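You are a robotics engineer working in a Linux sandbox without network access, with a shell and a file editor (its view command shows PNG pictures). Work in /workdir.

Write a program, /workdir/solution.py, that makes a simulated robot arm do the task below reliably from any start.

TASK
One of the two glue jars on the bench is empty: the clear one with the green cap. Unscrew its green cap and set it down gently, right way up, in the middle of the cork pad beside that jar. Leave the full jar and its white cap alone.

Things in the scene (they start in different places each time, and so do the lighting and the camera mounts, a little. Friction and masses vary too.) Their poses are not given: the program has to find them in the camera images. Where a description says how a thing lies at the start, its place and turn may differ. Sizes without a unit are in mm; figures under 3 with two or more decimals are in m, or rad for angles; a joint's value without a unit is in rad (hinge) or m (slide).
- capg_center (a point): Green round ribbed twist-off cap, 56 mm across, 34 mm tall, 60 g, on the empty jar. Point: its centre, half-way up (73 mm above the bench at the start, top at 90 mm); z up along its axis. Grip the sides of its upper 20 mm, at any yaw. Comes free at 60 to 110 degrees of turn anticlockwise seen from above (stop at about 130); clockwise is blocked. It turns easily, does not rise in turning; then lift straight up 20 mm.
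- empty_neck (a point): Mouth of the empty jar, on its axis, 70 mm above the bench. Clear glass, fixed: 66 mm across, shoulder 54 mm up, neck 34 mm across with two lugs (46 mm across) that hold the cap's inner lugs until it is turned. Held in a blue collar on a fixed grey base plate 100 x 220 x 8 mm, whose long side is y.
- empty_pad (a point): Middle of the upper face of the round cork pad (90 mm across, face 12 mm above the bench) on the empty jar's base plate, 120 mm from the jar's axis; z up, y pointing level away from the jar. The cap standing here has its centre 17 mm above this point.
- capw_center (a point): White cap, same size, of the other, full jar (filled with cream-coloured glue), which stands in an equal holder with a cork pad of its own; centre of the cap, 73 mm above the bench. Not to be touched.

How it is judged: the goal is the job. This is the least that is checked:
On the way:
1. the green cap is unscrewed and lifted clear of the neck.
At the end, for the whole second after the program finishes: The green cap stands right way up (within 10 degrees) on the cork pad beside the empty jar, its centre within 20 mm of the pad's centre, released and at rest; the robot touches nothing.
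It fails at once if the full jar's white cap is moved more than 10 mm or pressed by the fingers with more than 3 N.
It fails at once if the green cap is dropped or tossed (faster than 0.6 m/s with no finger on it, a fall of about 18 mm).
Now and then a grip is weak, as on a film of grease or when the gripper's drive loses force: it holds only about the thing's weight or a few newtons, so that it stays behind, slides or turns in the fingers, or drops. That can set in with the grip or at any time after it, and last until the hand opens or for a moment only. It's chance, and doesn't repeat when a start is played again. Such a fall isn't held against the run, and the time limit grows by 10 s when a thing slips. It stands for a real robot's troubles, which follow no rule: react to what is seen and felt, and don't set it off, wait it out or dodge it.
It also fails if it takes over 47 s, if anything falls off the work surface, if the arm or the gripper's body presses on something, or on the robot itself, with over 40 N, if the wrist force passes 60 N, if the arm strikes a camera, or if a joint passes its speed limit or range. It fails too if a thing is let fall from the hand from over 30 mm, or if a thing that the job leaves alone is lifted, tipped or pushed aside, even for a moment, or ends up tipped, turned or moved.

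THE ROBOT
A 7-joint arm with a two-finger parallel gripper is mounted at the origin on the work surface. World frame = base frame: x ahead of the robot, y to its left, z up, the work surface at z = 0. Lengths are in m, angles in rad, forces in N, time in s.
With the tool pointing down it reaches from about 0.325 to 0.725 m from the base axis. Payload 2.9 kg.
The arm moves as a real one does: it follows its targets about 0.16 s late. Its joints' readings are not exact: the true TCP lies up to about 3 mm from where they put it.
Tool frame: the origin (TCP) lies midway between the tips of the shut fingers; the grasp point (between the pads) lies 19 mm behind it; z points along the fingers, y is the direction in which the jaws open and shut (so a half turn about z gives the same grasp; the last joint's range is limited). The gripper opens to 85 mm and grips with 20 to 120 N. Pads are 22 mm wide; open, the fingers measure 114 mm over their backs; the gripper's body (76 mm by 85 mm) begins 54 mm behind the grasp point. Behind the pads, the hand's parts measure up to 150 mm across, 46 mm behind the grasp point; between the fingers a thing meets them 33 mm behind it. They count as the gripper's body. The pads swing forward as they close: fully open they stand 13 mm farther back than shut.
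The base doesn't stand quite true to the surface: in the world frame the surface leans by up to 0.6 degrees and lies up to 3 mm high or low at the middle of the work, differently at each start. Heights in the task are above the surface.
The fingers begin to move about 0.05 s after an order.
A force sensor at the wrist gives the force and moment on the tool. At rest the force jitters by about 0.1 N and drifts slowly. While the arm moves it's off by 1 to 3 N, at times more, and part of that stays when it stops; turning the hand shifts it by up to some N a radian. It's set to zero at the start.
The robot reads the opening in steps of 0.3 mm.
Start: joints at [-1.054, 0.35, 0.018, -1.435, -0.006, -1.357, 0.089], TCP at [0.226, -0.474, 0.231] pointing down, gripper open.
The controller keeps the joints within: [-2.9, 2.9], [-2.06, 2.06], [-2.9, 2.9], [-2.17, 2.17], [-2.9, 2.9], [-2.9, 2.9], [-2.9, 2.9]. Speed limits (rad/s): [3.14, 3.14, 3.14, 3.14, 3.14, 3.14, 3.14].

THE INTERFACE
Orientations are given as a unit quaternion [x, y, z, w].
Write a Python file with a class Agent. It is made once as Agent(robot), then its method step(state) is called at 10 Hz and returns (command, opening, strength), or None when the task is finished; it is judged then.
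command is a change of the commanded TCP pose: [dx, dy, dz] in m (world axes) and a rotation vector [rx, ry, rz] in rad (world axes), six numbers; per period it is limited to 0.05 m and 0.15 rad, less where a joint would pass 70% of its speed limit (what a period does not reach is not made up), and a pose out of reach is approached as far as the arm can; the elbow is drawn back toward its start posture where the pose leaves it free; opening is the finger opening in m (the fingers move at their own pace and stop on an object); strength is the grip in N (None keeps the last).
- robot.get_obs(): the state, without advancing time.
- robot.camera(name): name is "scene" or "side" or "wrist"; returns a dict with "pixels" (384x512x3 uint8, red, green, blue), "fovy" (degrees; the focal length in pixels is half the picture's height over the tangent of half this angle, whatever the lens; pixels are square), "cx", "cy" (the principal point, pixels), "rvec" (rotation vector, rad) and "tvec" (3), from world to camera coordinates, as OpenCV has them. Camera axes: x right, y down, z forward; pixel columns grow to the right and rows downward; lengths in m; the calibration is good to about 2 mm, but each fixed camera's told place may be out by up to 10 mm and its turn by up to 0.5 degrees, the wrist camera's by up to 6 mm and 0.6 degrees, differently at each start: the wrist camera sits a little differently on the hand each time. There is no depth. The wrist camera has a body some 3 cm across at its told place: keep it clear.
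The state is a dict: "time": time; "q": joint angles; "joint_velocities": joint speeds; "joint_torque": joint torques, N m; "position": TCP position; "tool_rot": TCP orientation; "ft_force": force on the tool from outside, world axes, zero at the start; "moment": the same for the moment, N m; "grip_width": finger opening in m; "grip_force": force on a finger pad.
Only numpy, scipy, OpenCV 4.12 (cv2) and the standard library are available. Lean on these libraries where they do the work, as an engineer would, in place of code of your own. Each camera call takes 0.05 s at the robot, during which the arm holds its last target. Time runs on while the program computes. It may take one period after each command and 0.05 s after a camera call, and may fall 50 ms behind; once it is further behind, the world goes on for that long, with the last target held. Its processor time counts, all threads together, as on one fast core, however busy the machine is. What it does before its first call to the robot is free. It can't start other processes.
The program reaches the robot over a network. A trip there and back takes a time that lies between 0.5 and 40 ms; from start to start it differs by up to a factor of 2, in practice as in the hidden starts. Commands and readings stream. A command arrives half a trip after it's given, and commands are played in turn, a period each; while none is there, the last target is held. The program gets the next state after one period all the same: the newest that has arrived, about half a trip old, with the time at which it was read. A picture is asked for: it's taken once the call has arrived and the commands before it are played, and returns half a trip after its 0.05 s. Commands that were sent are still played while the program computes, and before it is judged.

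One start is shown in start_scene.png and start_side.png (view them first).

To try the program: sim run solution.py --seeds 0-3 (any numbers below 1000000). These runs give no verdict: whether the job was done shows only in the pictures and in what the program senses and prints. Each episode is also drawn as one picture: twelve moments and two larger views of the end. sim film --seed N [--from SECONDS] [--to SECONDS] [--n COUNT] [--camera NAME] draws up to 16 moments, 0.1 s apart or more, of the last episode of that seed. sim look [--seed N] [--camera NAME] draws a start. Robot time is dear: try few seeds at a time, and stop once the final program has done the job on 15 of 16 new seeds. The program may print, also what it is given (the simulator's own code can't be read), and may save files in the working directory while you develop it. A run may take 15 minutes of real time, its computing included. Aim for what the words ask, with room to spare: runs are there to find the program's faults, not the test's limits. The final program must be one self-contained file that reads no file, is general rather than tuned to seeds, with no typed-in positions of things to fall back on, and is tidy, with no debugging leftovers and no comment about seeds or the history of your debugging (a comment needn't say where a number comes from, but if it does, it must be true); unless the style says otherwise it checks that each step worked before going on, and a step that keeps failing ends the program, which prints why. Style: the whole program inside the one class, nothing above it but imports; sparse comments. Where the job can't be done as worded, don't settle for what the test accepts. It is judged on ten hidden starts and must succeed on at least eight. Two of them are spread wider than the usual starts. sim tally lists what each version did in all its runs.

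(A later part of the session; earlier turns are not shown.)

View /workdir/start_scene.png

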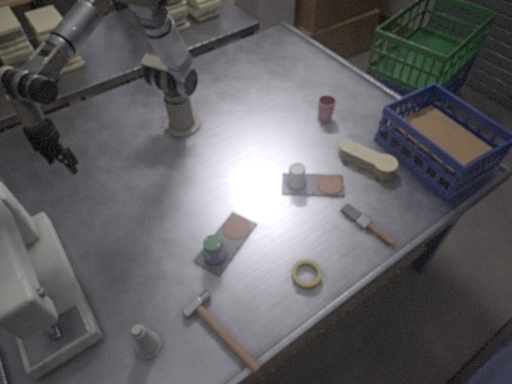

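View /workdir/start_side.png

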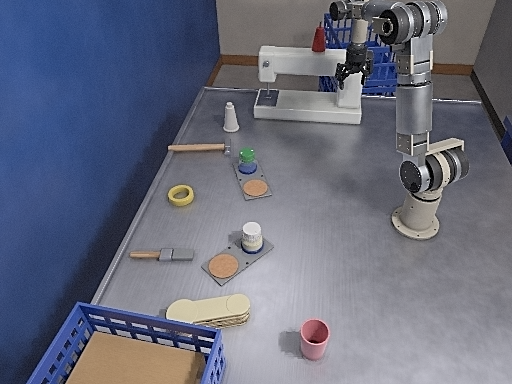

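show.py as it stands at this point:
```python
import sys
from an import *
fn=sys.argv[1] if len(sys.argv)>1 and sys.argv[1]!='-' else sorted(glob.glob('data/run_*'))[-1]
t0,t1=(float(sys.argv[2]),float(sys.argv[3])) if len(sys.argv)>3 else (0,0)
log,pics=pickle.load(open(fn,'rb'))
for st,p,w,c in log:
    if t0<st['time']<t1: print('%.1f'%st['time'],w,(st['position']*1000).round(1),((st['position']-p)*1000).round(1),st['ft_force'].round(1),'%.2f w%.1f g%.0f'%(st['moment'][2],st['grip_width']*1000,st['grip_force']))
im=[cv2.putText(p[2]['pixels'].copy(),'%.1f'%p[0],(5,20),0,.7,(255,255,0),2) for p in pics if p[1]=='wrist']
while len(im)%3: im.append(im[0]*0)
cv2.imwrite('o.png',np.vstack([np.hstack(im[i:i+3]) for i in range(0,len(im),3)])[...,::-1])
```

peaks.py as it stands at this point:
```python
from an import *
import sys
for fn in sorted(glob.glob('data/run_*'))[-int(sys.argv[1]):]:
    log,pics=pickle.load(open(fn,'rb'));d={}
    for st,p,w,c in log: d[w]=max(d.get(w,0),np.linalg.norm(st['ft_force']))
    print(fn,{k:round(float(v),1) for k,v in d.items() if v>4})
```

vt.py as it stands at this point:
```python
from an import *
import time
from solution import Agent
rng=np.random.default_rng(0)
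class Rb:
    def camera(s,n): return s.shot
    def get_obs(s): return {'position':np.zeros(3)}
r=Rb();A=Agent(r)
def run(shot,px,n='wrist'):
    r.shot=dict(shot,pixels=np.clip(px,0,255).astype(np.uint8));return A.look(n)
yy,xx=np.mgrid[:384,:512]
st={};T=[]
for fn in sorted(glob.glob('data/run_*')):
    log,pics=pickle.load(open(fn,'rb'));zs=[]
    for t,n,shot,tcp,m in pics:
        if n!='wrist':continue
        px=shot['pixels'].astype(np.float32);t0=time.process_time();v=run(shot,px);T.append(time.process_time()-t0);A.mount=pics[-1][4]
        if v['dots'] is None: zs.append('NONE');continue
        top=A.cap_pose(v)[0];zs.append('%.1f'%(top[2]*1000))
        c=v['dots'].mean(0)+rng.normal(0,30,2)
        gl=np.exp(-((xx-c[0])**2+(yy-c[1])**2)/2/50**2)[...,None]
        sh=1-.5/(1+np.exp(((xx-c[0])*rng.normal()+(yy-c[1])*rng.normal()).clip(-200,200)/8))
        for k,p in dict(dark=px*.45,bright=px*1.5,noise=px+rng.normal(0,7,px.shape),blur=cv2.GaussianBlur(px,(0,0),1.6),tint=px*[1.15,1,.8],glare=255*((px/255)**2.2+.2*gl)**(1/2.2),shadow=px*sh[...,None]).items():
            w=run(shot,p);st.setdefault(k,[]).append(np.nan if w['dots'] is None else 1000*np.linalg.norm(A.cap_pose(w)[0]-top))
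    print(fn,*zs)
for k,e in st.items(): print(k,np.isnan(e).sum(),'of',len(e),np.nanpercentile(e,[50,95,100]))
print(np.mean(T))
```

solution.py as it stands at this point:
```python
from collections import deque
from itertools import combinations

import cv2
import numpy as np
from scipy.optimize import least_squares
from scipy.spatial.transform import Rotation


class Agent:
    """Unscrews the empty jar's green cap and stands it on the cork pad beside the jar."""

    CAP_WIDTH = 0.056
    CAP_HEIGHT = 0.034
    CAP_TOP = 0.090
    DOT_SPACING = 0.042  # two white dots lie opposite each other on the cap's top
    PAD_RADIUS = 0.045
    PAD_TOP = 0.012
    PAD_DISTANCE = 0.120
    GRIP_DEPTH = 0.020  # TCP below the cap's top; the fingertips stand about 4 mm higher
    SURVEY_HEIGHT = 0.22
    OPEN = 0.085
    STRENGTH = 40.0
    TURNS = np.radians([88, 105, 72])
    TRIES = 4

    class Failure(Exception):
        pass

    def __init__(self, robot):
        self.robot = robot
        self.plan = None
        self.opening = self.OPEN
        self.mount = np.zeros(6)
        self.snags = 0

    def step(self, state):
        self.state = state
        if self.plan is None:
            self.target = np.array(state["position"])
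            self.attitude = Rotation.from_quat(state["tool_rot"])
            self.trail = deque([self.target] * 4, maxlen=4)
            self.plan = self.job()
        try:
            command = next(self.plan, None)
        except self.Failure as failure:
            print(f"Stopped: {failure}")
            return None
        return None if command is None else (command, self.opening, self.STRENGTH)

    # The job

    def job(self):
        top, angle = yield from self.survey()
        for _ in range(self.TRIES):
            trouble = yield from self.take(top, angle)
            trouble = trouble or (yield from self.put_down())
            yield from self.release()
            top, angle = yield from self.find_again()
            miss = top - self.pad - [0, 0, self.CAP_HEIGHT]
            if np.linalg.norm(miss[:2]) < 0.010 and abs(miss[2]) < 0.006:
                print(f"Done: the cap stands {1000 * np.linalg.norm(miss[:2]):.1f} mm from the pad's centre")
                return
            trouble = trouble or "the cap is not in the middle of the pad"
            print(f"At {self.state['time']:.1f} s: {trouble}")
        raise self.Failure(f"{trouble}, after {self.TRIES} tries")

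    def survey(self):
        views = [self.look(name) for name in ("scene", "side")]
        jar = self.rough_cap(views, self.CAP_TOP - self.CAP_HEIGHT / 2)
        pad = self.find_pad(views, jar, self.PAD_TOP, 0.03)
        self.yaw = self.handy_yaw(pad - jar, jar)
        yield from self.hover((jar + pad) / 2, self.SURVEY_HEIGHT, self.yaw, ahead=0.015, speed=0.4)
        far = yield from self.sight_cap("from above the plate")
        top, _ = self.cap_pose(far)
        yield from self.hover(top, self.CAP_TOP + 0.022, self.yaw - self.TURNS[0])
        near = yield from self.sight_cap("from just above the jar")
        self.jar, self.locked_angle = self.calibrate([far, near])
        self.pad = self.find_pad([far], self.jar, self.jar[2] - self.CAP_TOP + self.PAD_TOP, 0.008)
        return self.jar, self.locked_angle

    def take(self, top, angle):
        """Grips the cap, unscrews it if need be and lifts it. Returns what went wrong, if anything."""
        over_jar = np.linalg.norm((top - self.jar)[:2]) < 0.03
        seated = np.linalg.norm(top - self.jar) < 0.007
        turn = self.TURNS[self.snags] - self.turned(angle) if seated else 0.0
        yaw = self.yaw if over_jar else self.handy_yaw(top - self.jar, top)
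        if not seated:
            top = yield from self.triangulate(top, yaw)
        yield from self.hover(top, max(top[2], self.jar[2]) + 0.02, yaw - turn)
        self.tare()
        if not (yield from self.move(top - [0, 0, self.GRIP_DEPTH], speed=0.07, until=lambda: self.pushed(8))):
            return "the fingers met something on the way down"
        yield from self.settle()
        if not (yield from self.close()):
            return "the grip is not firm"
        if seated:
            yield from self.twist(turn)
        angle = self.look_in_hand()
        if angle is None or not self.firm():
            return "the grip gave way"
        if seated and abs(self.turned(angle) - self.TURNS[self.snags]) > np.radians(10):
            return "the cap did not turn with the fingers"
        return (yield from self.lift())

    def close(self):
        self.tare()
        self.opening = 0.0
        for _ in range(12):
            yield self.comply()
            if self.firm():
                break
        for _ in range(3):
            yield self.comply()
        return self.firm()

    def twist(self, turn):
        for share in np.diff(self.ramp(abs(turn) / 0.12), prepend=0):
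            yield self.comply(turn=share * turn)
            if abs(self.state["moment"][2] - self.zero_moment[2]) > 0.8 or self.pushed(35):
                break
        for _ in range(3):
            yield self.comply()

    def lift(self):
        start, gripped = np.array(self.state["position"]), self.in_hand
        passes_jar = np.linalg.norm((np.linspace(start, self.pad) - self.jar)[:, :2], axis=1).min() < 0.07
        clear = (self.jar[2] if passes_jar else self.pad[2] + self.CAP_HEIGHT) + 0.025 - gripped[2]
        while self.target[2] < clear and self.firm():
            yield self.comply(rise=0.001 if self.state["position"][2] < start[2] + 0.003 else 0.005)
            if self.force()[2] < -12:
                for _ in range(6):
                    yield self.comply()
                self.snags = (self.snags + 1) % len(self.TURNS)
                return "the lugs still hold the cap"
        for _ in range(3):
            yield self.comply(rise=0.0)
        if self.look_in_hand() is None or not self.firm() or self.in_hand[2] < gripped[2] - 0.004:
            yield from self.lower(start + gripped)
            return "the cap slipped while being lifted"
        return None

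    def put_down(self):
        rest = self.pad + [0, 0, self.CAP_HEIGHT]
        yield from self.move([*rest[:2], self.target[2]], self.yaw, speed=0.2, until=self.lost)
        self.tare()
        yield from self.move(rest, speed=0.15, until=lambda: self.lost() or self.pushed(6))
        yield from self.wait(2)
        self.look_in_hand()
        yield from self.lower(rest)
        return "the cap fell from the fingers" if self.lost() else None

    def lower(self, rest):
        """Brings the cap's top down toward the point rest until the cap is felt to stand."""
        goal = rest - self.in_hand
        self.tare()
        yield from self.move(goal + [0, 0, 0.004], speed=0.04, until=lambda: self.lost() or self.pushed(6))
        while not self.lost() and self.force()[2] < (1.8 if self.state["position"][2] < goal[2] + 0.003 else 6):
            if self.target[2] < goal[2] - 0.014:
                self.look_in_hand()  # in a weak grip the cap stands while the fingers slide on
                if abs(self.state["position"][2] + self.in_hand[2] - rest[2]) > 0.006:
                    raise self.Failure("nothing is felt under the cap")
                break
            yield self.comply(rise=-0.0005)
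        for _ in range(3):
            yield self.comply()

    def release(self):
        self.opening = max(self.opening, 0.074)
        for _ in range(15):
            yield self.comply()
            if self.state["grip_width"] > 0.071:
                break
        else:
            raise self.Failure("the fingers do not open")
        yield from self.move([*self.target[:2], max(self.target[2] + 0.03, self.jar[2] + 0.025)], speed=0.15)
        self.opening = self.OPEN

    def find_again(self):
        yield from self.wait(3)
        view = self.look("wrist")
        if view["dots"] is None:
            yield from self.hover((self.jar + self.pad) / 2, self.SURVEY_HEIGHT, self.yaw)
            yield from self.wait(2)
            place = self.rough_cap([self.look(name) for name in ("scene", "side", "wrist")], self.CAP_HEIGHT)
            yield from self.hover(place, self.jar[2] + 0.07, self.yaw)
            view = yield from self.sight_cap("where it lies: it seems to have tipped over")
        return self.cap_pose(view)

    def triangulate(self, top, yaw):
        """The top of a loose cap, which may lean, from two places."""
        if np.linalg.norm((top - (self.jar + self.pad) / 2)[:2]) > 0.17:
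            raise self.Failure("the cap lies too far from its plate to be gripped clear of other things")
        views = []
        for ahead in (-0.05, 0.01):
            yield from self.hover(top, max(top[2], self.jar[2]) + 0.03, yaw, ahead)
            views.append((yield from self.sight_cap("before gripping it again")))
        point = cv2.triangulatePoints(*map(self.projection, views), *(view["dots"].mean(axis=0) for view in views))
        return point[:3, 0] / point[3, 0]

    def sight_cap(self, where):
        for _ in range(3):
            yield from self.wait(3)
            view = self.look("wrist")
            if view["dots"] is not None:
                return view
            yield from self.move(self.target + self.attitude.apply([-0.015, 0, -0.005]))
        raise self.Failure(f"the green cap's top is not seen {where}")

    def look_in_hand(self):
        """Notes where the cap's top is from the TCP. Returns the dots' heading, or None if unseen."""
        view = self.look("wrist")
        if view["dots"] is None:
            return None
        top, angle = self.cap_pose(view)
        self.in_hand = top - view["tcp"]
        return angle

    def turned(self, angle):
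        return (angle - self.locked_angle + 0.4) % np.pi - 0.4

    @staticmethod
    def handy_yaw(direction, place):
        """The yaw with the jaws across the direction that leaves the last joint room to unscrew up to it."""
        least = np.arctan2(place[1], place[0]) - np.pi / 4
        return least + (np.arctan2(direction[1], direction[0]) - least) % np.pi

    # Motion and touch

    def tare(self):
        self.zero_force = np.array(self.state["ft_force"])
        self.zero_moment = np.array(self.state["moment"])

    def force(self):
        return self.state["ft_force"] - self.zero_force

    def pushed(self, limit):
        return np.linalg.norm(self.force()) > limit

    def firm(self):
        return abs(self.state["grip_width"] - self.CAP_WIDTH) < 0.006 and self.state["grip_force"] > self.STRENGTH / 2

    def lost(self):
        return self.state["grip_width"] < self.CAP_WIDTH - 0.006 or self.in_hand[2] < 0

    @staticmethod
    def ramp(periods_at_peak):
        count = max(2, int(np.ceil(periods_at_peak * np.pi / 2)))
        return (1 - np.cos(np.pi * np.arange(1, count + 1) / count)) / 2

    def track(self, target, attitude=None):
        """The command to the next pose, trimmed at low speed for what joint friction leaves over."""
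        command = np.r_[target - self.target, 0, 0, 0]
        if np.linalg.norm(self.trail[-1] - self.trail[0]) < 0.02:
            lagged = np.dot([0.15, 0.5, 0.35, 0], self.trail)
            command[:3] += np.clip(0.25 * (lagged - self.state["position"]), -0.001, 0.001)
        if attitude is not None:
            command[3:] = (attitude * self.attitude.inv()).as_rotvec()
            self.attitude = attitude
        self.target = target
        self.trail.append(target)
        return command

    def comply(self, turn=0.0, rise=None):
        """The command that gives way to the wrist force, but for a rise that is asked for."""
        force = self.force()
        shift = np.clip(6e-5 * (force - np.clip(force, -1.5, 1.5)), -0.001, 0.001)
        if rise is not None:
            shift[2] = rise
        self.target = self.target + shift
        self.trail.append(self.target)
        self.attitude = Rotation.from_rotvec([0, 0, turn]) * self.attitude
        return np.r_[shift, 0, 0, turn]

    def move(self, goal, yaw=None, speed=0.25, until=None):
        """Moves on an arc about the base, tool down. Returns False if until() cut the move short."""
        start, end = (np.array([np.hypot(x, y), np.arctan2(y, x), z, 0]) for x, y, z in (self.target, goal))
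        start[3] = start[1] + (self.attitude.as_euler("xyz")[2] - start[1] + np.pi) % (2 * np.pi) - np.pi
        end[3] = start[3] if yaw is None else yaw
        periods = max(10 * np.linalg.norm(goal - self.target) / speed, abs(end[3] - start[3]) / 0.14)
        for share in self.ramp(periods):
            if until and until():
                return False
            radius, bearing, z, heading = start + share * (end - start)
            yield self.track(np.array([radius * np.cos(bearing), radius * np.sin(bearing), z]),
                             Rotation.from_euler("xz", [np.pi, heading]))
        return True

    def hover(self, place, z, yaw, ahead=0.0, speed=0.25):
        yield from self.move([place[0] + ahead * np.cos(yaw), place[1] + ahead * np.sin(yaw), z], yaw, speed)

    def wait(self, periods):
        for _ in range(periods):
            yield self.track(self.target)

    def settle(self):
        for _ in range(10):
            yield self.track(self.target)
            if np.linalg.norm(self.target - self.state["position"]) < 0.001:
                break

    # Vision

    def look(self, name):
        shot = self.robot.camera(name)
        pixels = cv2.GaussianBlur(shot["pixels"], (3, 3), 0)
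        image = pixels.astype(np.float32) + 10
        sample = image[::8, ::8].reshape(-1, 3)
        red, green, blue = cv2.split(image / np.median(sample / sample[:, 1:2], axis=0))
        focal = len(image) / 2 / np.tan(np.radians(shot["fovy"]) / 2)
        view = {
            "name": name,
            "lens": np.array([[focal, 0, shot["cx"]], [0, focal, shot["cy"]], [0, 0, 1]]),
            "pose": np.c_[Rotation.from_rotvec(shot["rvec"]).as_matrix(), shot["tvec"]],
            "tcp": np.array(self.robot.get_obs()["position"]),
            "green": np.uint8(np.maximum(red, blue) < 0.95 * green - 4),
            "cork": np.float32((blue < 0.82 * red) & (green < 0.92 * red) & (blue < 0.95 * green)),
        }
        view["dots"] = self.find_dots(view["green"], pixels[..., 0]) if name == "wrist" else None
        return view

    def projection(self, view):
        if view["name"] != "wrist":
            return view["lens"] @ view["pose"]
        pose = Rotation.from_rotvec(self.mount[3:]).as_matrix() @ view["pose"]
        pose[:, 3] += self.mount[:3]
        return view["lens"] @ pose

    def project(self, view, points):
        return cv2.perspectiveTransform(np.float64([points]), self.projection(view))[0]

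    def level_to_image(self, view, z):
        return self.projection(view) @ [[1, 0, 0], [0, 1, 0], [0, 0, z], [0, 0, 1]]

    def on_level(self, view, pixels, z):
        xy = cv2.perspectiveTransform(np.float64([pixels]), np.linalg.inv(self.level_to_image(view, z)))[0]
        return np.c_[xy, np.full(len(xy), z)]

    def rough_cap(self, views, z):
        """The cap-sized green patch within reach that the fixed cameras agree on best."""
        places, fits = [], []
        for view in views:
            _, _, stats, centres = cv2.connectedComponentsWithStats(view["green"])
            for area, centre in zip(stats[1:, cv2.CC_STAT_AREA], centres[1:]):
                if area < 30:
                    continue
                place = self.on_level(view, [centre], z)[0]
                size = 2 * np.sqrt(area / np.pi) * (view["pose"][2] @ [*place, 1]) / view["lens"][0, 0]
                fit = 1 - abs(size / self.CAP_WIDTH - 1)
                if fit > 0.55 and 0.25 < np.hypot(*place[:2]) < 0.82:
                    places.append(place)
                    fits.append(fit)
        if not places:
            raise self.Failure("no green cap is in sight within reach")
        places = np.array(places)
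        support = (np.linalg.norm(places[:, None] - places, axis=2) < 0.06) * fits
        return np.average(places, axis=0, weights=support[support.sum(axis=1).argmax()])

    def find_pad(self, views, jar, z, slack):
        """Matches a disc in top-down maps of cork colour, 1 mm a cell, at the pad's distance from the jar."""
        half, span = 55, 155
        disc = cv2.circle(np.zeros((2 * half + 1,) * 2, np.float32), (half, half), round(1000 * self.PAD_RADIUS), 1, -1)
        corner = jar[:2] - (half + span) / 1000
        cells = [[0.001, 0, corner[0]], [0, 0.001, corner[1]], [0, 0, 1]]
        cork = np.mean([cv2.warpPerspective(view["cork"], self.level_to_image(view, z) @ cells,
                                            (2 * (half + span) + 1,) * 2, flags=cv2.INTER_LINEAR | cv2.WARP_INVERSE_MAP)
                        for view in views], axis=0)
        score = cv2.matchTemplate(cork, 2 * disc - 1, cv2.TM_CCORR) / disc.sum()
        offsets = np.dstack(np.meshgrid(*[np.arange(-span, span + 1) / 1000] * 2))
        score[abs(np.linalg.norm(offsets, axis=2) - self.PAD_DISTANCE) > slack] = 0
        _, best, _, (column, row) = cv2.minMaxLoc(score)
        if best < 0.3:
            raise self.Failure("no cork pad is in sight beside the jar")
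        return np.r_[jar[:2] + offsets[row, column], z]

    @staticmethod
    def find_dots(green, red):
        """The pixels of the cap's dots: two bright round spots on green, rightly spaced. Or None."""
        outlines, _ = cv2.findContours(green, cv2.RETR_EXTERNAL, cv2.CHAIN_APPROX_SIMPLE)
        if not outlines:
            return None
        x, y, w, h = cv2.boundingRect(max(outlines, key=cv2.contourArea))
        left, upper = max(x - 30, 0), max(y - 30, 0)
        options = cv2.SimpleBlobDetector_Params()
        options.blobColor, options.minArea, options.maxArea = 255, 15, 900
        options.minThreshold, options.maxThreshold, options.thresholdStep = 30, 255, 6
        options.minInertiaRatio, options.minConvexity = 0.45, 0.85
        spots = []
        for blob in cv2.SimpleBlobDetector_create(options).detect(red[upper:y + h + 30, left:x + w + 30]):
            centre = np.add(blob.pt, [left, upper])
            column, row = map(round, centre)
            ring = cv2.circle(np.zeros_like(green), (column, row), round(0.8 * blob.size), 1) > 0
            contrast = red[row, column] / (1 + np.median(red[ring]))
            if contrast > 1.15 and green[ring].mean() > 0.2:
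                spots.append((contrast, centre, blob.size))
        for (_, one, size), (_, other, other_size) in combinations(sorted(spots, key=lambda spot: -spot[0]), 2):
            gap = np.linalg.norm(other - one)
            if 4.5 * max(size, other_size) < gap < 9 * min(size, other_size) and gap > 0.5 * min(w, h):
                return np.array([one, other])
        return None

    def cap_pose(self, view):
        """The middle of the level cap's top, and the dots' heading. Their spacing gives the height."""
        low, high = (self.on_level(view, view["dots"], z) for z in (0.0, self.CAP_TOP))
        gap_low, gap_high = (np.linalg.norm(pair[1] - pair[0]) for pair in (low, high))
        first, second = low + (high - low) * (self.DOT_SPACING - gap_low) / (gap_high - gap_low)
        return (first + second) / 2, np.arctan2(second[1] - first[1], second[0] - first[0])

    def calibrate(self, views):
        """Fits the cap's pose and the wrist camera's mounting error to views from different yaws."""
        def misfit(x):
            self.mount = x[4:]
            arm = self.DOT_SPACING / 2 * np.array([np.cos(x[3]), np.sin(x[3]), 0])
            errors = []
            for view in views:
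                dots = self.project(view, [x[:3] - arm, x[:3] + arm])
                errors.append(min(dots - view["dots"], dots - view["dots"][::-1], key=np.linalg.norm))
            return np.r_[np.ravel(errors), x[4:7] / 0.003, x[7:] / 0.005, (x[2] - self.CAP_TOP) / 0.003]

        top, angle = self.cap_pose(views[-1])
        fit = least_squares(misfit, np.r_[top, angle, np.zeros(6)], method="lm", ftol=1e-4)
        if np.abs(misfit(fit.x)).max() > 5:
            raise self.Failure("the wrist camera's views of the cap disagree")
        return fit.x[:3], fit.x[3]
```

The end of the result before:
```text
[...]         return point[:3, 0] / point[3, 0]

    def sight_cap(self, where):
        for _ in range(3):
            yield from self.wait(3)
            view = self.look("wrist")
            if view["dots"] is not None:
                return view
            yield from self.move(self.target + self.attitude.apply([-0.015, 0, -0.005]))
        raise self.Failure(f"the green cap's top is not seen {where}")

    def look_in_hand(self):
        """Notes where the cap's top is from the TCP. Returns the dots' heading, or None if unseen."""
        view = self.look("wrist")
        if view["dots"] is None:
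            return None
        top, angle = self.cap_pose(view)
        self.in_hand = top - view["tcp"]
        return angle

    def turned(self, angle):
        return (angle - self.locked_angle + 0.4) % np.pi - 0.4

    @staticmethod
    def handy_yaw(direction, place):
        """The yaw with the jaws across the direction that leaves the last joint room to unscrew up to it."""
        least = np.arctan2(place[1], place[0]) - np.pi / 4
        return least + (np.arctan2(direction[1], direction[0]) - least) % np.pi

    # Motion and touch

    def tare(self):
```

```bash
cd /workdir; python3 - <<'E'
s=open('solution.py').read()
def span(a,b,t):
    global s
    s=s[:s.index(a)]+t+s[s.index(b):]
span("    def lift(","    def put_down",'''    def lift(self):
        start, depth = self.carried_top(), self.in_hand[2]
        passes_jar = np.linalg.norm((np.linspace(start, self.pad) - self.jar)[:, :2], axis=1).min() < 0.07
        clear = max(start[2], self.jar[2] if passes_jar else self.pad[2] + self.CAP_HEIGHT) + self.LIFT
        for _ in range(50):
            height = self.carried_top()[2]
            if height > clear or not self.firm():
                break
            slow = height < start[2] + 0.003 or self.target[2] + depth > clear
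            yield self.comply(rise=0.001 if slow else 0.005)
            if self.force()[2] < -12:
                yield from self.relax(6)
                self.snags = (self.snags + 1) % len(self.TURNS)
                return "the lugs still hold the cap"
        for _ in range(2):
            yield self.comply(rise=0.0)
        held = self.look_in_hand() is not None and self.firm() and self.in_hand[2] > depth - 0.004
        if held and self.carried_top()[2] > clear - 0.003:
            return None
        yield from self.lower(start)
        return "the cap did not rise with the hand"

''')
s=s.replace('''        for _ in range(3):
            yield self.comply()
''','''        yield from self.relax(3)
''')
s=s.replace("    def settle(",'''    def relax(self, periods):
        for _ in range(periods):
            yield self.comply()

    def settle(''')
s=s.replace("    def turned(",'''    def carried_top(self):
        return self.state["position"] + self.in_hand

    def turned(''')
s=s.replace('abs(self.state["position"][2] + self.in_hand[2] - rest[2])','abs(self.carried_top()[2] - rest[2])')
s=s.replace("    SURVEY_HEIGHT = 0.22\n","    LIFT = 0.022\n    SURVEY_HEIGHT = 0.22\n")
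s=s.replace("[88, 105, 72])","[88, 105, 72])  # the later ones serve if the lugs still hold")
span("            yield from self.release()\n            top","    def survey",'''            if trouble:
                print(f"At {self.state['time']:.1f} s: {trouble}")
            yield from self.release()
            top, angle = yield from self.find_again()
            miss = top - self.pad - [0, 0, self.CAP_HEIGHT]
            if np.linalg.norm(miss[:2]) < 0.010 and abs(miss[2]) < 0.006:
                print(f"Done: the cap stands {1000 * np.linalg.norm(miss[:2]):.1f} mm from the pad's centre")
                return
        raise self.Failure(f"after {self.TRIES} tries, {trouble or 'the cap is not in the middle of the pad'}")

''')
open('solution.py','w').write(s)
E
sim run solution.py --seeds 100-103
```

```text
seed 100: ran (17.73 s)
  peaks (forces smoothed over 0.04 s; joint_speed as a share of its limit): {'wrist_N': 12.06, 'joint_speed': 0.36}
  printed:
    Done: the cap stands 1.0 mm from the pad's centre
seed 101: ran (17.82 s)
  peaks (forces smoothed over 0.04 s; joint_speed as a share of its limit): {'wrist_N': 14.92, 'joint_speed': 0.37}
  printed:
    Done: the cap stands 1.5 mm from the pad's centre
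seed 102: ran (18.3 s)
  peaks (forces smoothed over 0.04 s; joint_speed as a share of its limit): {'wrist_N': 11.98, 'joint_speed': 0.37}
  printed:
    Done: the cap stands 0.8 mm from the pad's centre
seed 103: ran (18.7 s)
  peaks (forces smoothed over 0.04 s; joint_speed as a share of its limit): {'wrist_N': 15.51, 'joint_speed': 0.38}
  printed:
    Done: the cap stands 1.0 mm from the pad's centre
seed 100 drawn, picture: /workdir/pics/film_24_100.png
seed 101 drawn, picture: /workdir/pics/film_24_101.png
seed 102 drawn, picture: /workdir/pics/film_24_102.png
seed 103 drawn, picture: /workdir/pics/film_24_103.png
4 run
```

View /workdir/pics/film_24_101.png

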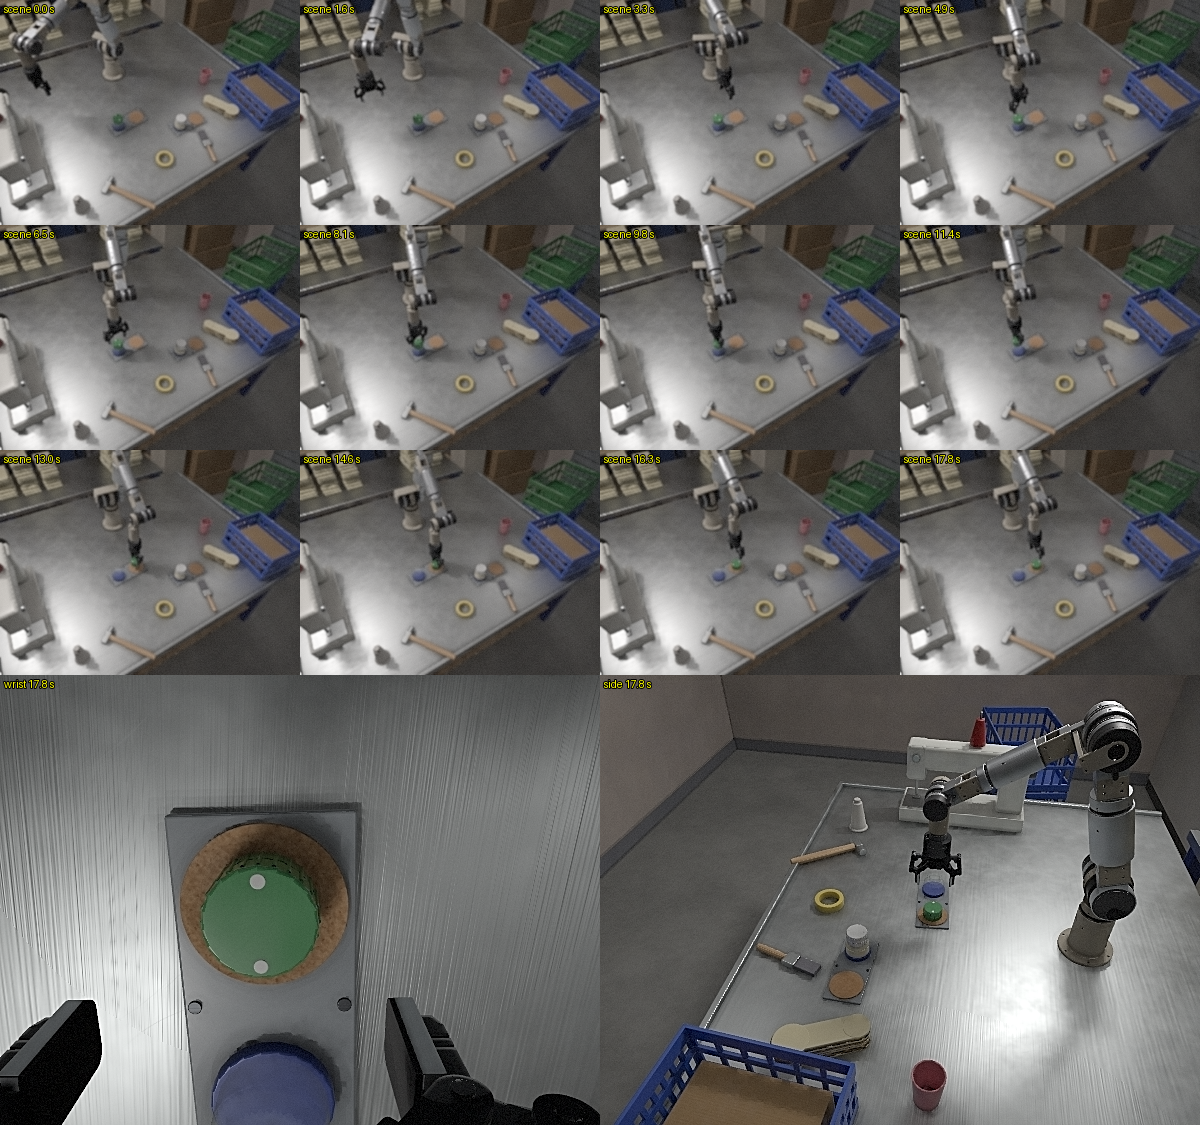

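```bash
cd /workdir; sim run solution.py --seeds 104-109
```

```text
seed 104: ran (28.51 s)
  peaks (forces smoothed over 0.04 s; joint_speed as a share of its limit): {'wrist_N': 11.86, 'joint_speed': 0.37}
  printed:
    At 10.1 s: the grip gave way
    At 16.3 s: the grip gave way
    At 22.5 s: the grip gave way
    At 26.1 s: the grip gave way
    Stopped: after 4 tries, the grip gave way
seed 105: ran (17.63 s)
  peaks (forces smoothed over 0.04 s; joint_speed as a share of its limit): {'wrist_N': 12.17, 'joint_speed': 0.36}
  printed:
    Done: the cap stands 1.0 mm from the pad's centre
seed 106: ran (17.82 s)
  peaks (forces smoothed over 0.04 s; joint_speed as a share of its limit): {'wrist_N': 13.36, 'joint_speed': 0.36}
  printed:
    Done: the cap stands 1.3 mm from the pad's centre
seed 107: ran (18.4 s)
  peaks (forces smoothed over 0.04 s; joint_speed as a share of its limit): {'wrist_N': 11.22, 'joint_speed': 0.36}
  printed:
    Done: the cap stands 1.7 mm from the pad's centre
seed 108: ran (17.81 s)
  peaks (forces smoothed over 0.04 s; joint_speed as a share of its limit): {'wrist_N': 11.52, 'joint_speed': 0.36}
  printed:
    Done: the cap stands 2.0 mm from the pad's centre
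seed 109: ran (17.8 s)
  peaks (forces smoothed over 0.04 s; joint_speed as a share of its limit): {'wrist_N': 15.01, 'joint_speed': 0.36}
  printed:
    Done: the cap stands 2.2 mm from the pad's centre
seed 104 drawn, picture: /workdir/pics/film_30_104.png
seed 105 drawn, picture: /workdir/pics/film_30_105.png
seed 106 drawn, picture: /workdir/pics/film_30_106.png
seed 107 drawn, picture: /workdir/pics/film_30_107.png
seed 108 drawn, picture: /workdir/pics/film_30_108.png
seed 109 drawn, picture: /workdir/pics/film_30_109.png
6 run
```

```bash
cd /workdir; (sed 's/TRIES = 4/TRIES = 2/' solution.py; cat devtail.py) > dev.py; sim run dev.py --seeds 104; python3 show.py - 9.8 10.4
```

View /workdir/o.png

```text
seed 104: ran (20.97 s)
  peaks (forces smoothed over 0.04 s; joint_speed as a share of its limit): {'wrist_N': 11.86, 'joint_speed': 0.37}
  printed:
    t 3.5 top [591.1 129.8  89. ] inhand [ -30.9  -65.8 -132.8] turn 162.8
    t 5.7 top [592.2 133.7  91.1] inhand [  3.2   4.  -18.5] turn 162.3
    t 10.1 no dots
    At 10.1 s: the grip gave way
    t 11.2 no dots
    t 12.2 no dots
    t 13.4 top [592.2 131.3  89.4] inhand [ 10.1  11.6 -70.2] turn 87.9
    t 16.3 no dots
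    At 16.3 s: the grip gave way
    t 17.4 no dots
    t 18.4 no dots
    t 19.6 top [592.3 130.4  89.4] inhand [ 10.8  10.2 -70.4] turn 87.8
    Stopped: after 2 tries, the grip gave way
    jar [593.5 132.1  90.5] pad [637.5 244.1  12.5] dist 120.3 dots-plate 93.9 mount [-0.9  1.6  0.  -1.3 -0.4 -0.1]
    data/run_188537742.pkl q7 max 0.84
seed 104 drawn, picture: /workdir/pics/film_31_104.png
1 run
9.8 take/twist/relax [593.  129.7  70.7] [-0.4 -2.4 -5.4] [0.6 0.3 1.5] -0.01 w54.4 g43
9.9 take/twist/relax [593.  129.2  71.1] [-0.5 -3.  -5.1] [-0.1 -0.1 -0.7] -0.02 w54.4 g43
10.0 take/twist/relax [592.5 128.7  72. ] [-0.9 -3.4 -4.1] [-0.5  0.  -0.7] 0.00 w54.4 g43
10.1 release [591.8 129.1  72.7] [-1.6 -3.  -3.4] [ 0.5  0.2 -0.4] -0.00 w54.4 g43
10.3 release [591.8 130.6  74.1] [-1.6 -1.5 -2. ] [-0.   0.2  0.4] 0.00 w59.1 g0
10.4 release/move [592.2 131.4  75. ] [-1.3 -0.7 -4.9] [0.3 0.2 0.1] -0.01 w72.8 g0
```

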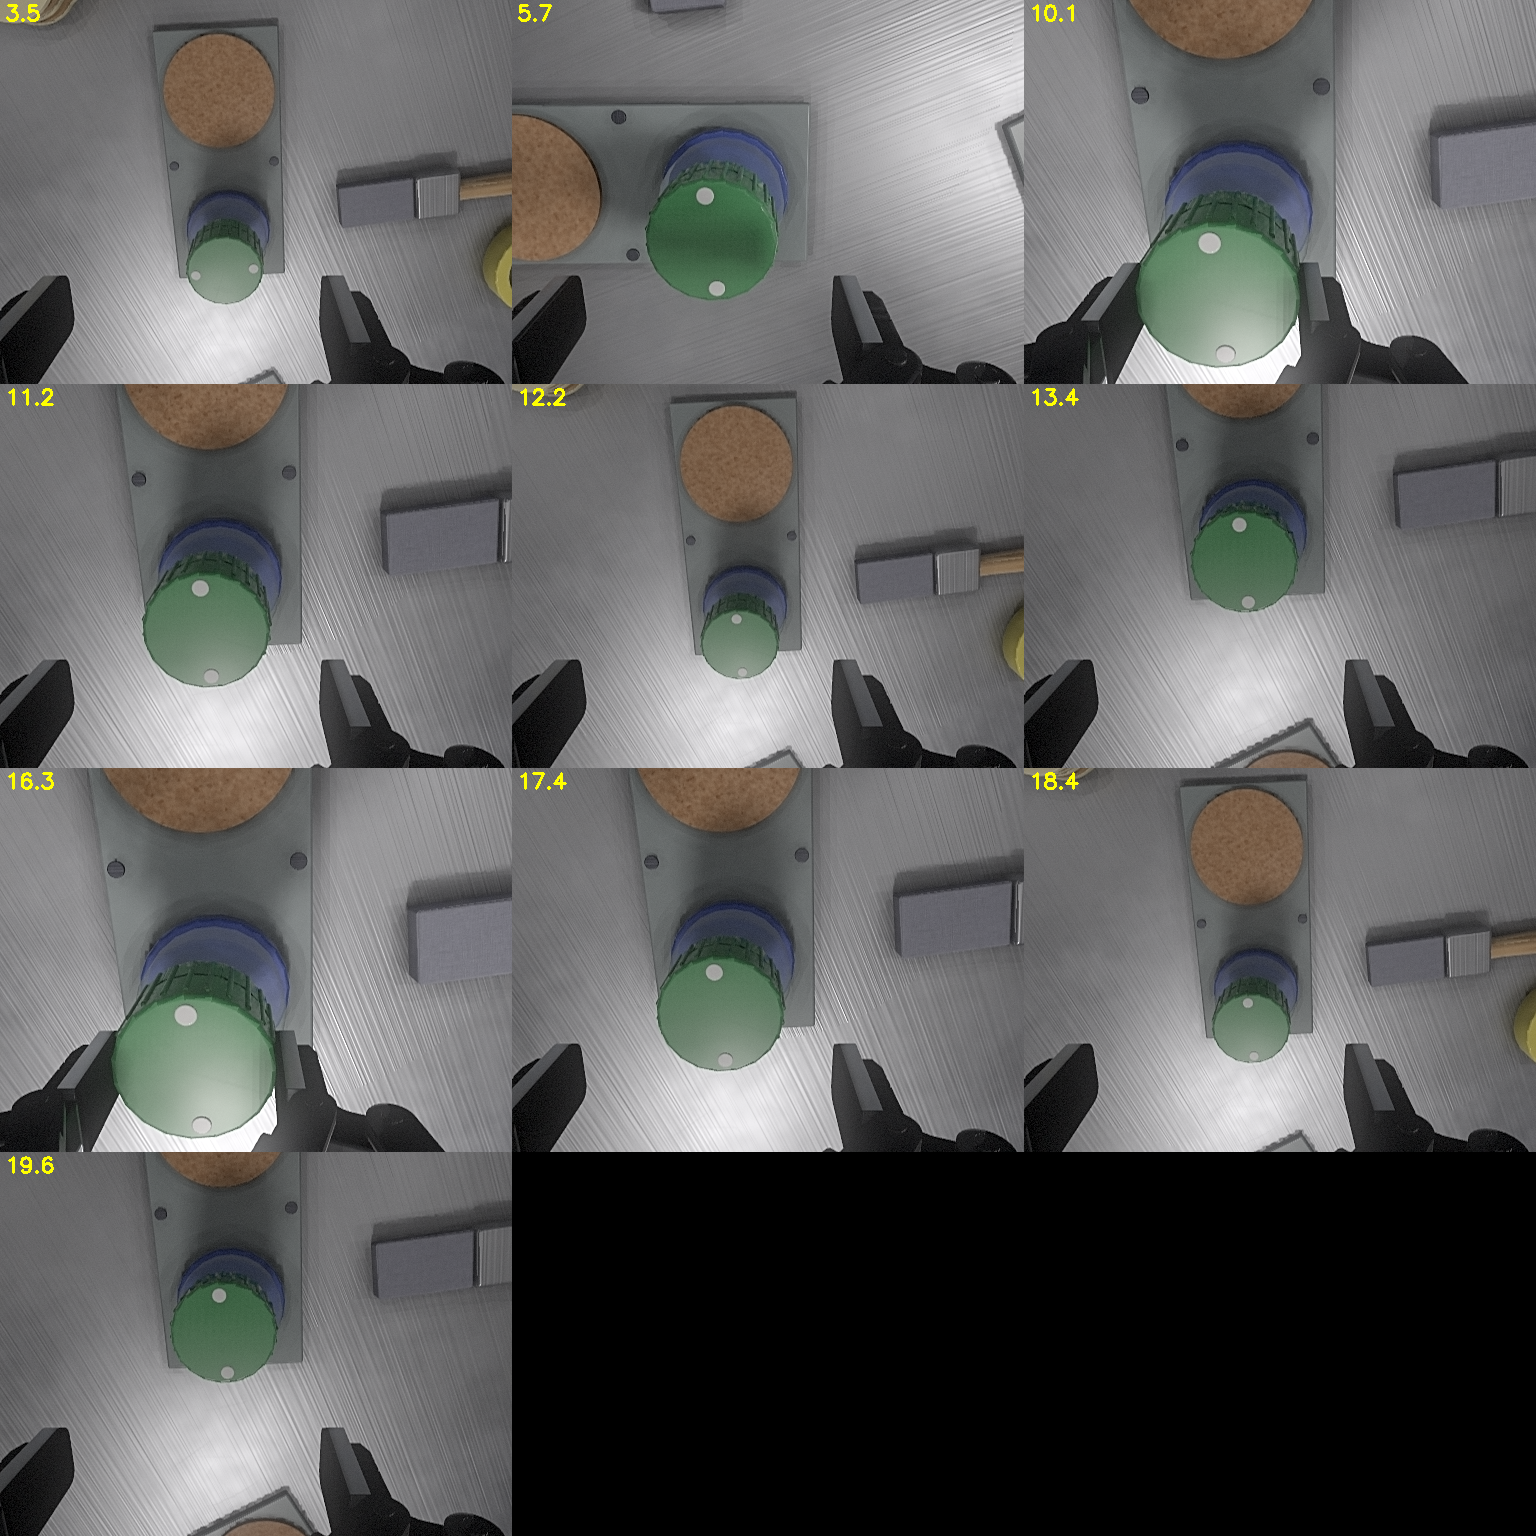

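```bash
cd /workdir; python3 - <<'E'
s=open('solution.py').read()
def rep(a,b):
    global s
    assert s.count(a)==1,a
    s=s.replace(a,b)
def span(a,b,t):
    global s
    s=s[:s.index(a)]+t+s[s.index(b):]
span("    @staticmethod\n    def find_dots","    def cap_pose",'''    @staticmethod
    def find_dots(green, red, greenness):
        """The pixels of the cap's dots: two pale round spots on green, rightly spaced. Or None."""
        outlines, _ = cv2.findContours(green, cv2.RETR_EXTERNAL, cv2.CHAIN_APPROX_SIMPLE)
        if not outlines:
            return None
        x, y, w, h = cv2.boundingRect(max(outlines, key=cv2.contourArea))
        left, upper = max(x - 30, 0), max(y - 30, 0)
        pallor = np.uint8(np.clip(60 + 0.7 * red - greenness, 0, 255))
        options = cv2.SimpleBlobDetector_Params()
        options.blobColor, options.minArea, options.maxArea = 255, 15, 900
        options.minThreshold, options.maxThreshold, options.thresholdStep = 50, 255, 3
        options.minInertiaRatio, options.minConvexity = 0.45, 0.85
        spots = []
        for blob in cv2.SimpleBlobDetector_create(options).detect(pallor[upper:y + h + 30, left:x + w + 30]):
            centre = np.add(blob.pt, [left, upper])
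            column, row = map(round, centre)
            ring = cv2.circle(np.zeros_like(green), (column, row), round(0.8 * blob.size), 1) > 0
            contrast = pallor[row, column] - np.median(pallor[ring])
            if contrast > 12 and np.median(greenness[ring]) > max(6, 2 * greenness[row, column]):
                spots.append((contrast, centre, blob.size))
        for (_, one, size), (_, other, other_size) in combinations(sorted(spots, key=lambda spot: -spot[0]), 2):
            gap = np.linalg.norm(other - one)
            if 4.5 * max(size, other_size) < gap < 9 * min(size, other_size) and gap > 0.5 * min(w, h):
                return np.array([one, other])
        return None

''')
rep('self.find_dots(view["green"], pixels[..., 0])','self.find_dots(view["green"], red, green - (red + blue) / 2)')
rep('''        pixels = cv2.GaussianBlur(shot["pixels"], (3, 3), 0)
        image = pixels.astype(np.float32) + 10
''','''        image = cv2.GaussianBlur(np.float32(shot["pixels"]), (3, 3), 0) + 10
''')
span('        far = yield from self.sight_cap',"        return self.jar, self.locked_angle",'''        yield from self.wait(3)
        plate = far = self.look("wrist")
        if far["dots"] is None:
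            far = yield from self.sight_cap(jar, self.CAP_TOP + 0.08, self.yaw, ahead=-0.02)
        near = yield from self.sight_cap(self.cap_pose(far)[0], self.CAP_TOP + 0.022, self.yaw - self.TURNS[0])
        self.jar, self.locked_angle = self.calibrate([far, near])
        self.pad = self.find_pad([plate], self.jar, self.jar[2] - self.CAP_TOP + self.PAD_TOP, 0.008)
''')
span('            yield from self.hover(place, self.jar[2] + 0.07',"        return self.cap_pose(view)\n\n    def triangulate",'''            view = yield from self.sight_cap(place, self.jar[2] + 0.07, self.yaw, ahead=-0.02)
''')
span("        views = []\n","        point = cv2.tri",'''        z = max(top[2], self.jar[2]) + 0.03
        views = [(yield from self.sight_cap(top, z, yaw, -0.05)), (yield from self.sight_cap(top, z, yaw, 0.01))]
''')
span("    def sight_cap","    def carried_top",'''    def sight_cap(self, place, z, yaw, ahead=0.0):
        """A wrist view that shows the dots. Glare can hide them, so other yaws are tried too."""
        inward = np.copysign(0.45, np.arctan2(place[1], place[0]) - yaw)
        for attempt in range(3):
            yield from self.hover(place, z, yaw + attempt * inward, ahead)
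            yield from self.wait(3)
            view = self.look("wrist")
            if view["dots"] is not None:
                return view
        raise self.Failure("the green cap's top is not seen from any side: it may have tipped over")

    def look_in_hand(self):
        """Notes where the cap's top is from the TCP. Returns the dots' heading, or None if unseen."""
        view = self.look("wrist")
        if view["dots"] is None:
            return None
        top, angle = self.cap_pose(view)
        if self.firm() and np.linalg.norm(top - view["tcp"] - [0, 0, self.GRIP_DEPTH]) > self.GRIP_DEPTH:
            return None
        self.in_hand = top - view["tcp"]
        return angle

''')
span("        if seated:\n            yield from self.twist",'            return "the cap did not turn','''        self.in_hand = np.array([0, 0, top[2] - self.state["position"][2]])
        if seated:
            yield from self.twist(turn)
        angle = self.look_in_hand()
        if not self.firm():
            return "the grip gave way"
        # If glare hides the dots, the pull felt in lifting tells whether the cap is free.
        if seated and angle is not None and abs(self.turned(angle) - self.TURNS[self.snags]) > np.radians(10):
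''')
rep('''        held = self.look_in_hand() is not None and self.firm() and self.in_hand[2] > depth - 0.004
        if held and self.carried_top()''','''        self.look_in_hand()
        if self.firm() and self.in_hand[2] > depth - 0.004 and self.carried_top()''')
rep("[88, 105, 72]","[88, 103, 72]")
open('solution.py','w').write(s)
v=open('vt.py').read()
v=v.replace("glare=255*((px/255)**2.2+.2*gl)**(1/2.2),","glare=255*((px/255)**2.2+.2*gl)**(1/2.2),spec=255*((px/255)**2.2+.35*gl*np.clip((px[...,1]-px[...,0]-8)/25,0,1)[...,None]**2)**(1/2.2),")
open('vt.py','w').write(v)
E
python3 vt.py
```

```text
data/run_187797403.pkl 89.2 89.3 89.4 114.8 65.4 46.8
data/run_187836395.pkl 89.1 88.2 88.9 113.4 66.0 45.6
data/run_187836609.pkl 86.0 86.2 86.0 115.4 63.0 42.4
data/run_187837459.pkl 86.1 86.6 89.1 114.9 63.8 43.0
data/run_187837953.pkl 87.9 88.8 89.2 114.9 64.9 43.1
data/run_187851713.pkl 90.0 90.0 92.4 118.3 68.1 46.0
data/run_187851963.pkl 93.9 95.0 95.9 121.4 72.1 49.4
data/run_187905933.pkl 90.1 90.8 92.6 117.7 NONE NONE NONE NONE NONE NONE
data/run_188019455.pkl 89.5 90.4 93.6 89.1 89.1 89.3 89.3 89.4 89.2 89.2
data/run_188041552.pkl 87.2 88.8 90.0 87.9 87.4 119.0 66.5 43.1
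data/run_188070080.pkl 85.6 85.5 87.3 85.6 85.7 85.5 86.0 85.5 85.8 85.5 112.9 85.9
data/run_188351660.pkl 88.8 90.2 93.4 114.6 NONE 44.9 46.2 45.3 45.0 46.2 45.1 45.0 118.5 65.5 45.3
data/run_188375495.pkl 85.4 85.6 87.4 86.0 85.8 86.1 113.4 64.7 41.4
data/run_188537742.pkl 87.9 90.4 92.6 89.3 87.6 89.6 88.6 89.4 88.0 89.5
dark 6 of 109 [0.0413 0.1531 0.5112]
bright 2 of 109 [0.045  0.1826 0.3229]
noise 3 of 109 [0.1114 0.5032 1.1356]
blur 2 of 109 [0.1479 0.62   2.0334]
tint 0 of 109 [0.0195 0.0997 0.1462]
glare 0 of 109 [0.5251 1.2734 1.3666]
spec 14 of 109 [0.3222 1.382  2.5932]
shadow 3 of 109 [0.1709 0.8513 2.5453]
0.006659760439655173
```

```bash
cd /workdir; sed -i 's/slow = height < start\[2\] + 0.003/slow = height < start[2] + 0.005/' solution.py
cat > blind.py <<'E'

Base3 = Agent
class Agent(Base3):
    n=0
    def find_dots(s,*a):
        s.n+=1
        return None if s.opening==0 or s.n in BLIND else Base.find_dots(*a)
E
(cat solution.py devtail.py; sed 's/BLIND/(1,2,4,9)/' blind.py) > fake.py; sim run fake.py --seeds 104
(cat solution.py devtail.py; sed "s/COND/w=='take\/twist'/; s/NSTEP/14/; s/0.058/0.064/" faketail.py; sed 's/BLIND/()/' blind.py) > fake.py; sim run fake.py --seeds 7; python3 peaks.py 2; python3 show.py - 9.6 12
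```

```text
seed 104: ran (22.52 s)
  peaks (forces smoothed over 0.04 s; joint_speed as a share of its limit): {'wrist_N': 10.0, 'joint_speed': 0.39}
  printed:
    t 3.5 no dots
    t 4.6 no dots
    t 5.5 top [591.5 130.7  90.6] inhand [ 13.9  15.8 -82.1] turn 162.5
    t 7.2 no dots
    t 8.2 top [591.3 132.6  90.7] inhand [  0.3   2.3 -22.6] turn -17.6
    t 12.9 no dots
    t 14.2 no dots
    t 16.0 no dots
    t 19.1 no dots
    t 20.2 top [638.2 245.9  47.1] inhand [  21.4   61.7 -171.7] turn 88.2
    t 21.2 top [637.5 245.3  45.7] inhand [   9.4   17.1 -116.2] turn 88.2
    Done: the cap stands 0.7 mm from the pad's centre
    jar [594.1 132.   90.4] pad [638.1 245.   12.4] dist 121.3 dots-plate 93.7 mount [-0.7  2.4  0.4 -1.5  0.2  0.3]
    data/run_188758240.pkl q7 max 0.78
seed 104 drawn, picture: /workdir/pics/film_32_104.png
1 run
seed 7: ran (25.76 s)
  peaks (forces smoothed over 0.04 s; joint_speed as a share of its limit): {'wrist_N': 44.67, 'joint_speed': 0.4}
  printed:
    t 3.1 top [ 404.2 -209.7   90.2] inhand [ -18.4  -75.9 -130.5] turn 165.4
    t 5.3 top [ 405.1 -208.5   90.4] inhand [  2.3   0.4 -20.5] turn 165.4
    FAKE at 7.35 0.00037908219388941574 0.0004083356330506459
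    t 9.8 no dots
    At 10.8 s: the lugs still hold the cap
    t 11.8 top [ 403.4 -210.4   89.3] inhand [ -2.9  -0.4 -24.2] turn 25.4
    t 17.5 no dots
    t 18.9 no dots
    t 20.8 no dots
    t 24.4 top [437.2 -92.6  46.5] inhand [ -1.5   1.  -69.3] turn 103.4
    Done: the cap stands 1.3 mm from the pad's centre
    jar [ 405.2 -209.4   90.2] pad [438.2 -93.4  12.2] dist 120.6 dots-plate 91.3 mount [-0.7  0.3 -0.1 -0.4 -0.4  0.1]
    data/run_188783765.pkl q7 max 1.64
seed 7 drawn, picture: /workdir/pics/film_33_7.png
1 run
data/run_188758240.pkl {'take/close/relax': 7.3, 'take/twist': 10.1, 'put_down/lower/relax': 8.3, 'release': 7.8}
data/run_188783765.pkl {'take/close/relax': 11.3, 'take/twist': 15.1, 'take/lift': 11.9, 'take/lift/relax': 45.6, 'release': 19.2, 'put_down/lower/relax': 8.4}
9.7 take/twist/relax [ 404.5 -208.6   69.5] [-0.7  0.8 -2.2] [-0.6  0.  -0.6] -0.02 w54.4 g43
9.8 take/lift [ 403.8 -209.2   69.8] [-1.4  0.2 -2.9] [ 1.1 -0.3 -1.1] -0.00 w54.4 g43
9.9 take/lift [ 403.8 -209.    70.4] [-1.4  0.4 -3.3] [ 1.1 -0.6 -1.2] 0.01 w54.4 g43
10.0 take/lift [ 403.9 -209.    71.2] [-1.3  0.4 -3.5] [ 0.4 -0.2 -1.6] 0.01 w54.4 g43
10.1 take/lift [ 403.9 -208.9   71.5] [-1.3  0.5 -4.3] [  1.6  -2.  -11.6] 0.00 w54.4 g44
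10.2 take/lift/relax [ 403.9 -208.8   71.7] [-1.5  0.7 -3.1] [  4.   -3.2 -23.2] 0.02 w54.4 g47
10.3 take/lift/relax [ 403.9 -208.8   71.8] [-1.8  0.9 -1.9] [  6.2  -4.3 -32.1] 0.01 w54.1 g48
10.4 take/lift/relax [ 403.8 -208.7   71.9] [-2.2  1.2 -0.8] [  8.2  -5.4 -38. ] -0.00 w54.1 g49
10.5 take/lift/relax [ 403.8 -208.7   72. ] [-2.8  1.5  0.3] [ 10.4  -6.4 -44. ] 0.00 w54.1 g51
10.6 take/lift/relax [ 403.9 -208.7   72. ] [-3.2  1.7  1.3] [  8.3  -4.9 -37.6] -0.01 w54.1 g51
10.7 take/lift/relax [ 403.9 -208.8   71.9] [-3.3  1.6  2.1] [  4.4  -2.7 -28.7] 0.01 w54.1 g52
10.8 release [ 404.  -209.    71.7] [-3.3  1.5  3. ] [ -0.3  -0.3 -19.2] 0.01 w54.1 g53
10.9 release [ 403.7 -209.1   71.5] [-3.5  1.3  2.8] [-1.8  0.7 -2.3] -0.00 w57.6 g0
11.0 release/move [ 408.9 -211.6   73.1] [ 1.6 -1.1  0. ] [ 0.2  0.2 -0.1] 0.01 w71.6 g0
11.1 release/move [ 408.6 -210.9   71.8] [  1.3  -0.4 -13. ] [-0.5  0.2 -0.6] -0.00 w74.0 g0
11.2 release/move [ 408.2 -210.7   72. ] [  1.   -0.2 -27.1] [-0.4 -0.4 -0.4] 0.00 w74.0 g0
11.3 release/move [ 406.5 -210.    75.8] [ -0.7   0.5 -34.9] [-0.4 -0.5 -0.8] 0.01 w74.0 g0
11.4 release/move [ 406.4 -210.1   86.8] [ -0.8   0.4 -28.4] [-0.5 -0.4 -0.4] -0.00 w74.0 g0
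11.5 find_again/wait [ 406.7 -210.3   99. ] [ -0.5   0.2 -16.2] [-0.6 -0.2  0.1] 0.01 w74.0 g0
11.6 find_again/wait [ 406.7 -210.3  107.3] [-0.5  0.2 -7.9] [-0.2 -0.5  0.6] 0.00 w77.5 g0
11.7 find_again/wait [ 406.5 -210.1  111. ] [-0.8  0.4 -4.2] [-0.5 -0.4  0.3] 0.00 w84.9 g0
11.8 take/hover/move [ 406.3 -210.   112.6] [-0.9  0.4 -2.5] [-0.5 -0.2 -0.1] 0.01 w84.9 g0
12.0 take/hover/move [ 406.5 -210.1  114.2] [-0.6  0.3 -0.8] [-0.3 -0.1 -0.3] 0.00 w84.9 g0
```

```bash
cd /workdir; python3 - <<'E'
s=open('solution.py').read()
a=s.index("        for _ in range(50):"); b=s.index("        for _ in range(2):\n            yield self.comply(rise=0.0)")
s=s[:a]+'''        for _ in range(60):
            height, pull = self.carried_top()[2], -self.force()[2]
            under_lugs = height < start[2] + 0.005
            if under_lugs and pull > 6:
                yield self.comply(rise=-0.004)
                self.snags = (self.snags + 1) % len(self.TURNS)
                return "the lugs still hold the cap"
            if height > clear or pull > 12 or not self.firm():
                break
            yield self.comply(rise=0.0006 if under_lugs or self.target[2] + depth > clear else 0.005)
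'''+s[b:]
open('solution.py','w').write(s)
E
sed -n '/def lift/,/def put_down/p' solution.py
(cat solution.py devtail.py; sed "s/COND/w=='take\/twist'/; s/NSTEP/14/; s/0.058/0.064/" faketail.py; sed 's/BLIND/()/' blind.py) > fake.py; sim run fake.py --seeds 7; python3 peaks.py 1; python3 show.py - 9.6 11.2
```

```text
    def lift(self):
        start, depth = self.carried_top(), self.in_hand[2]
        passes_jar = np.linalg.norm((np.linspace(start, self.pad) - self.jar)[:, :2], axis=1).min() < 0.07
        clear = max(start[2], self.jar[2] if passes_jar else self.pad[2] + self.CAP_HEIGHT) + self.LIFT
        for _ in range(60):
            height, pull = self.carried_top()[2], -self.force()[2]
            under_lugs = height < start[2] + 0.005
            if under_lugs and pull > 6:
                yield self.comply(rise=-0.004)
                self.snags = (self.snags + 1) % len(self.TURNS)
                return "the lugs still hold the cap"
            if height > clear or pull > 12 or not self.firm():
                break
            yield self.comply(rise=0.0006 if under_lugs or self.target[2] + depth > clear else 0.005)
        for _ in range(2):
            yield self.comply(rise=0.0)
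        self.look_in_hand()
        if self.firm() and self.in_hand[2] > depth - 0.004 and self.carried_top()[2] > clear - 0.003:
            return None
        yield from self.lower(start)
        return "the cap did not rise with the hand"

    def put_down(self):
seed 7: ran (24.46 s)
  peaks (forces smoothed over 0.04 s; joint_speed as a share of its limit): {'wrist_N': 13.5, 'joint_speed': 0.38}
  printed:
    t 3.1 top [ 404.2 -209.7   90.2] inhand [ -18.4  -75.9 -130.5] turn 165.4
    t 5.3 top [ 405.1 -208.5   90.4] inhand [  2.3   0.4 -20.5] turn 165.4
    FAKE at 7.35 0.00037908219388941574 0.0004083356330506459
    t 9.8 no dots
    At 9.8 s: the grip gave way
    t 10.8 top [ 403.1 -210.2   89.2] inhand [ -2.4  -0.8 -25.5] turn 25.1
    t 15.9 no dots
    t 17.6 no dots
    t 19.5 no dots
    t 23.1 top [437.3 -92.7  46.6] inhand [ -1.5   1.  -69.4] turn 88.2
    Done: the cap stands 1.1 mm from the pad's centre
    jar [ 405.2 -209.4   90.2] pad [438.2 -93.4  12.2] dist 120.6 dots-plate 91.3 mount [-0.7  0.3 -0.1 -0.4 -0.4  0.1]
    data/run_214931963.pkl q7 max 1.65
seed 7 drawn, picture: /workdir/pics/film_34_7.png
1 run
data/run_214931963.pkl {'take/close/relax': 11.3, 'take/twist': 13.3, 'release': 7.0, 'take/lift': 7.2, 'put_down/lower/relax': 7.9}
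9.7 take/twist/relax [ 404.5 -208.6   69.5] [-0.7  0.8 -2.2] [-0.5  0.1  0. ] -0.01 w55.8 g2
9.8 release [ 403.7 -209.2   69.9] [-1.5  0.2 -1.8] [ 0.8 -0.5 -0.1] -0.00 w55.8 g2
9.9 release [ 403.5 -209.2   70.6] [-1.8  0.2 -1.1] [-0.4 -0.2  0.2] 0.01 w59.4 g0
10.0 release/move [ 404.  -209.2   71.2] [-1.2  0.2 -4.6] [-0.4  0.2  0.3] 0.00 w73.1 g0
10.1 release/move [ 404.6 -209.3   72. ] [ -0.6   0.1 -14.7] [-0.4 -0.1 -0.2] -0.00 w74.0 g0
10.2 release/move [ 404.6 -209.1   74. ] [ -0.6   0.3 -26.2] [-0.9  0.3 -1.1] 0.02 w74.0 g0
10.3 release/move [ 405.  -209.2   81. ] [ -0.2   0.2 -30.1] [-0.7  0.1 -0.9] 0.00 w74.0 g0
10.4 release/move [ 405.6 -209.5   91.8] [  0.4  -0.1 -23.4] [-0.7 -0.2  0.4] -0.00 w74.0 g0
10.5 find_again/wait [ 406.1 -209.7  102.8] [  0.9  -0.3 -12.4] [-0.5 -0.3  0.5] 0.01 w74.0 g0
10.6 find_again/wait [ 406.2 -209.7  110.2] [ 1.  -0.3 -5. ] [-0.5 -0.3  1. ] -0.01 w77.5 g0
10.7 find_again/wait [ 406.  -209.6  113.4] [ 0.8 -0.2 -1.8] [-0.7 -0.1  0.3] 0.01 w84.9 g0
10.8 take/hover/move [ 405.6 -209.4  114.4] [ 0.5 -0.  -0.7] [-0.6 -0.1  0.1] 0.01 w84.9 g0
11.0 take/hover/move [ 405.4 -209.4  115.1] [0.3 0.1 0.2] [-0.3  0.   0. ] -0.01 w84.9 g0
11.1 take/hover/move [ 405.3 -209.4  115.5] [0.4 0.1 0.9] [-0.3  0.  -0.4] 0.00 w84.9 g0
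11.2 take/hover/move [ 405.2 -209.5  116. ] [0.5 0.1 1.9] [-0.6 -0.   0. ] 0.00 w84.9 g0
```

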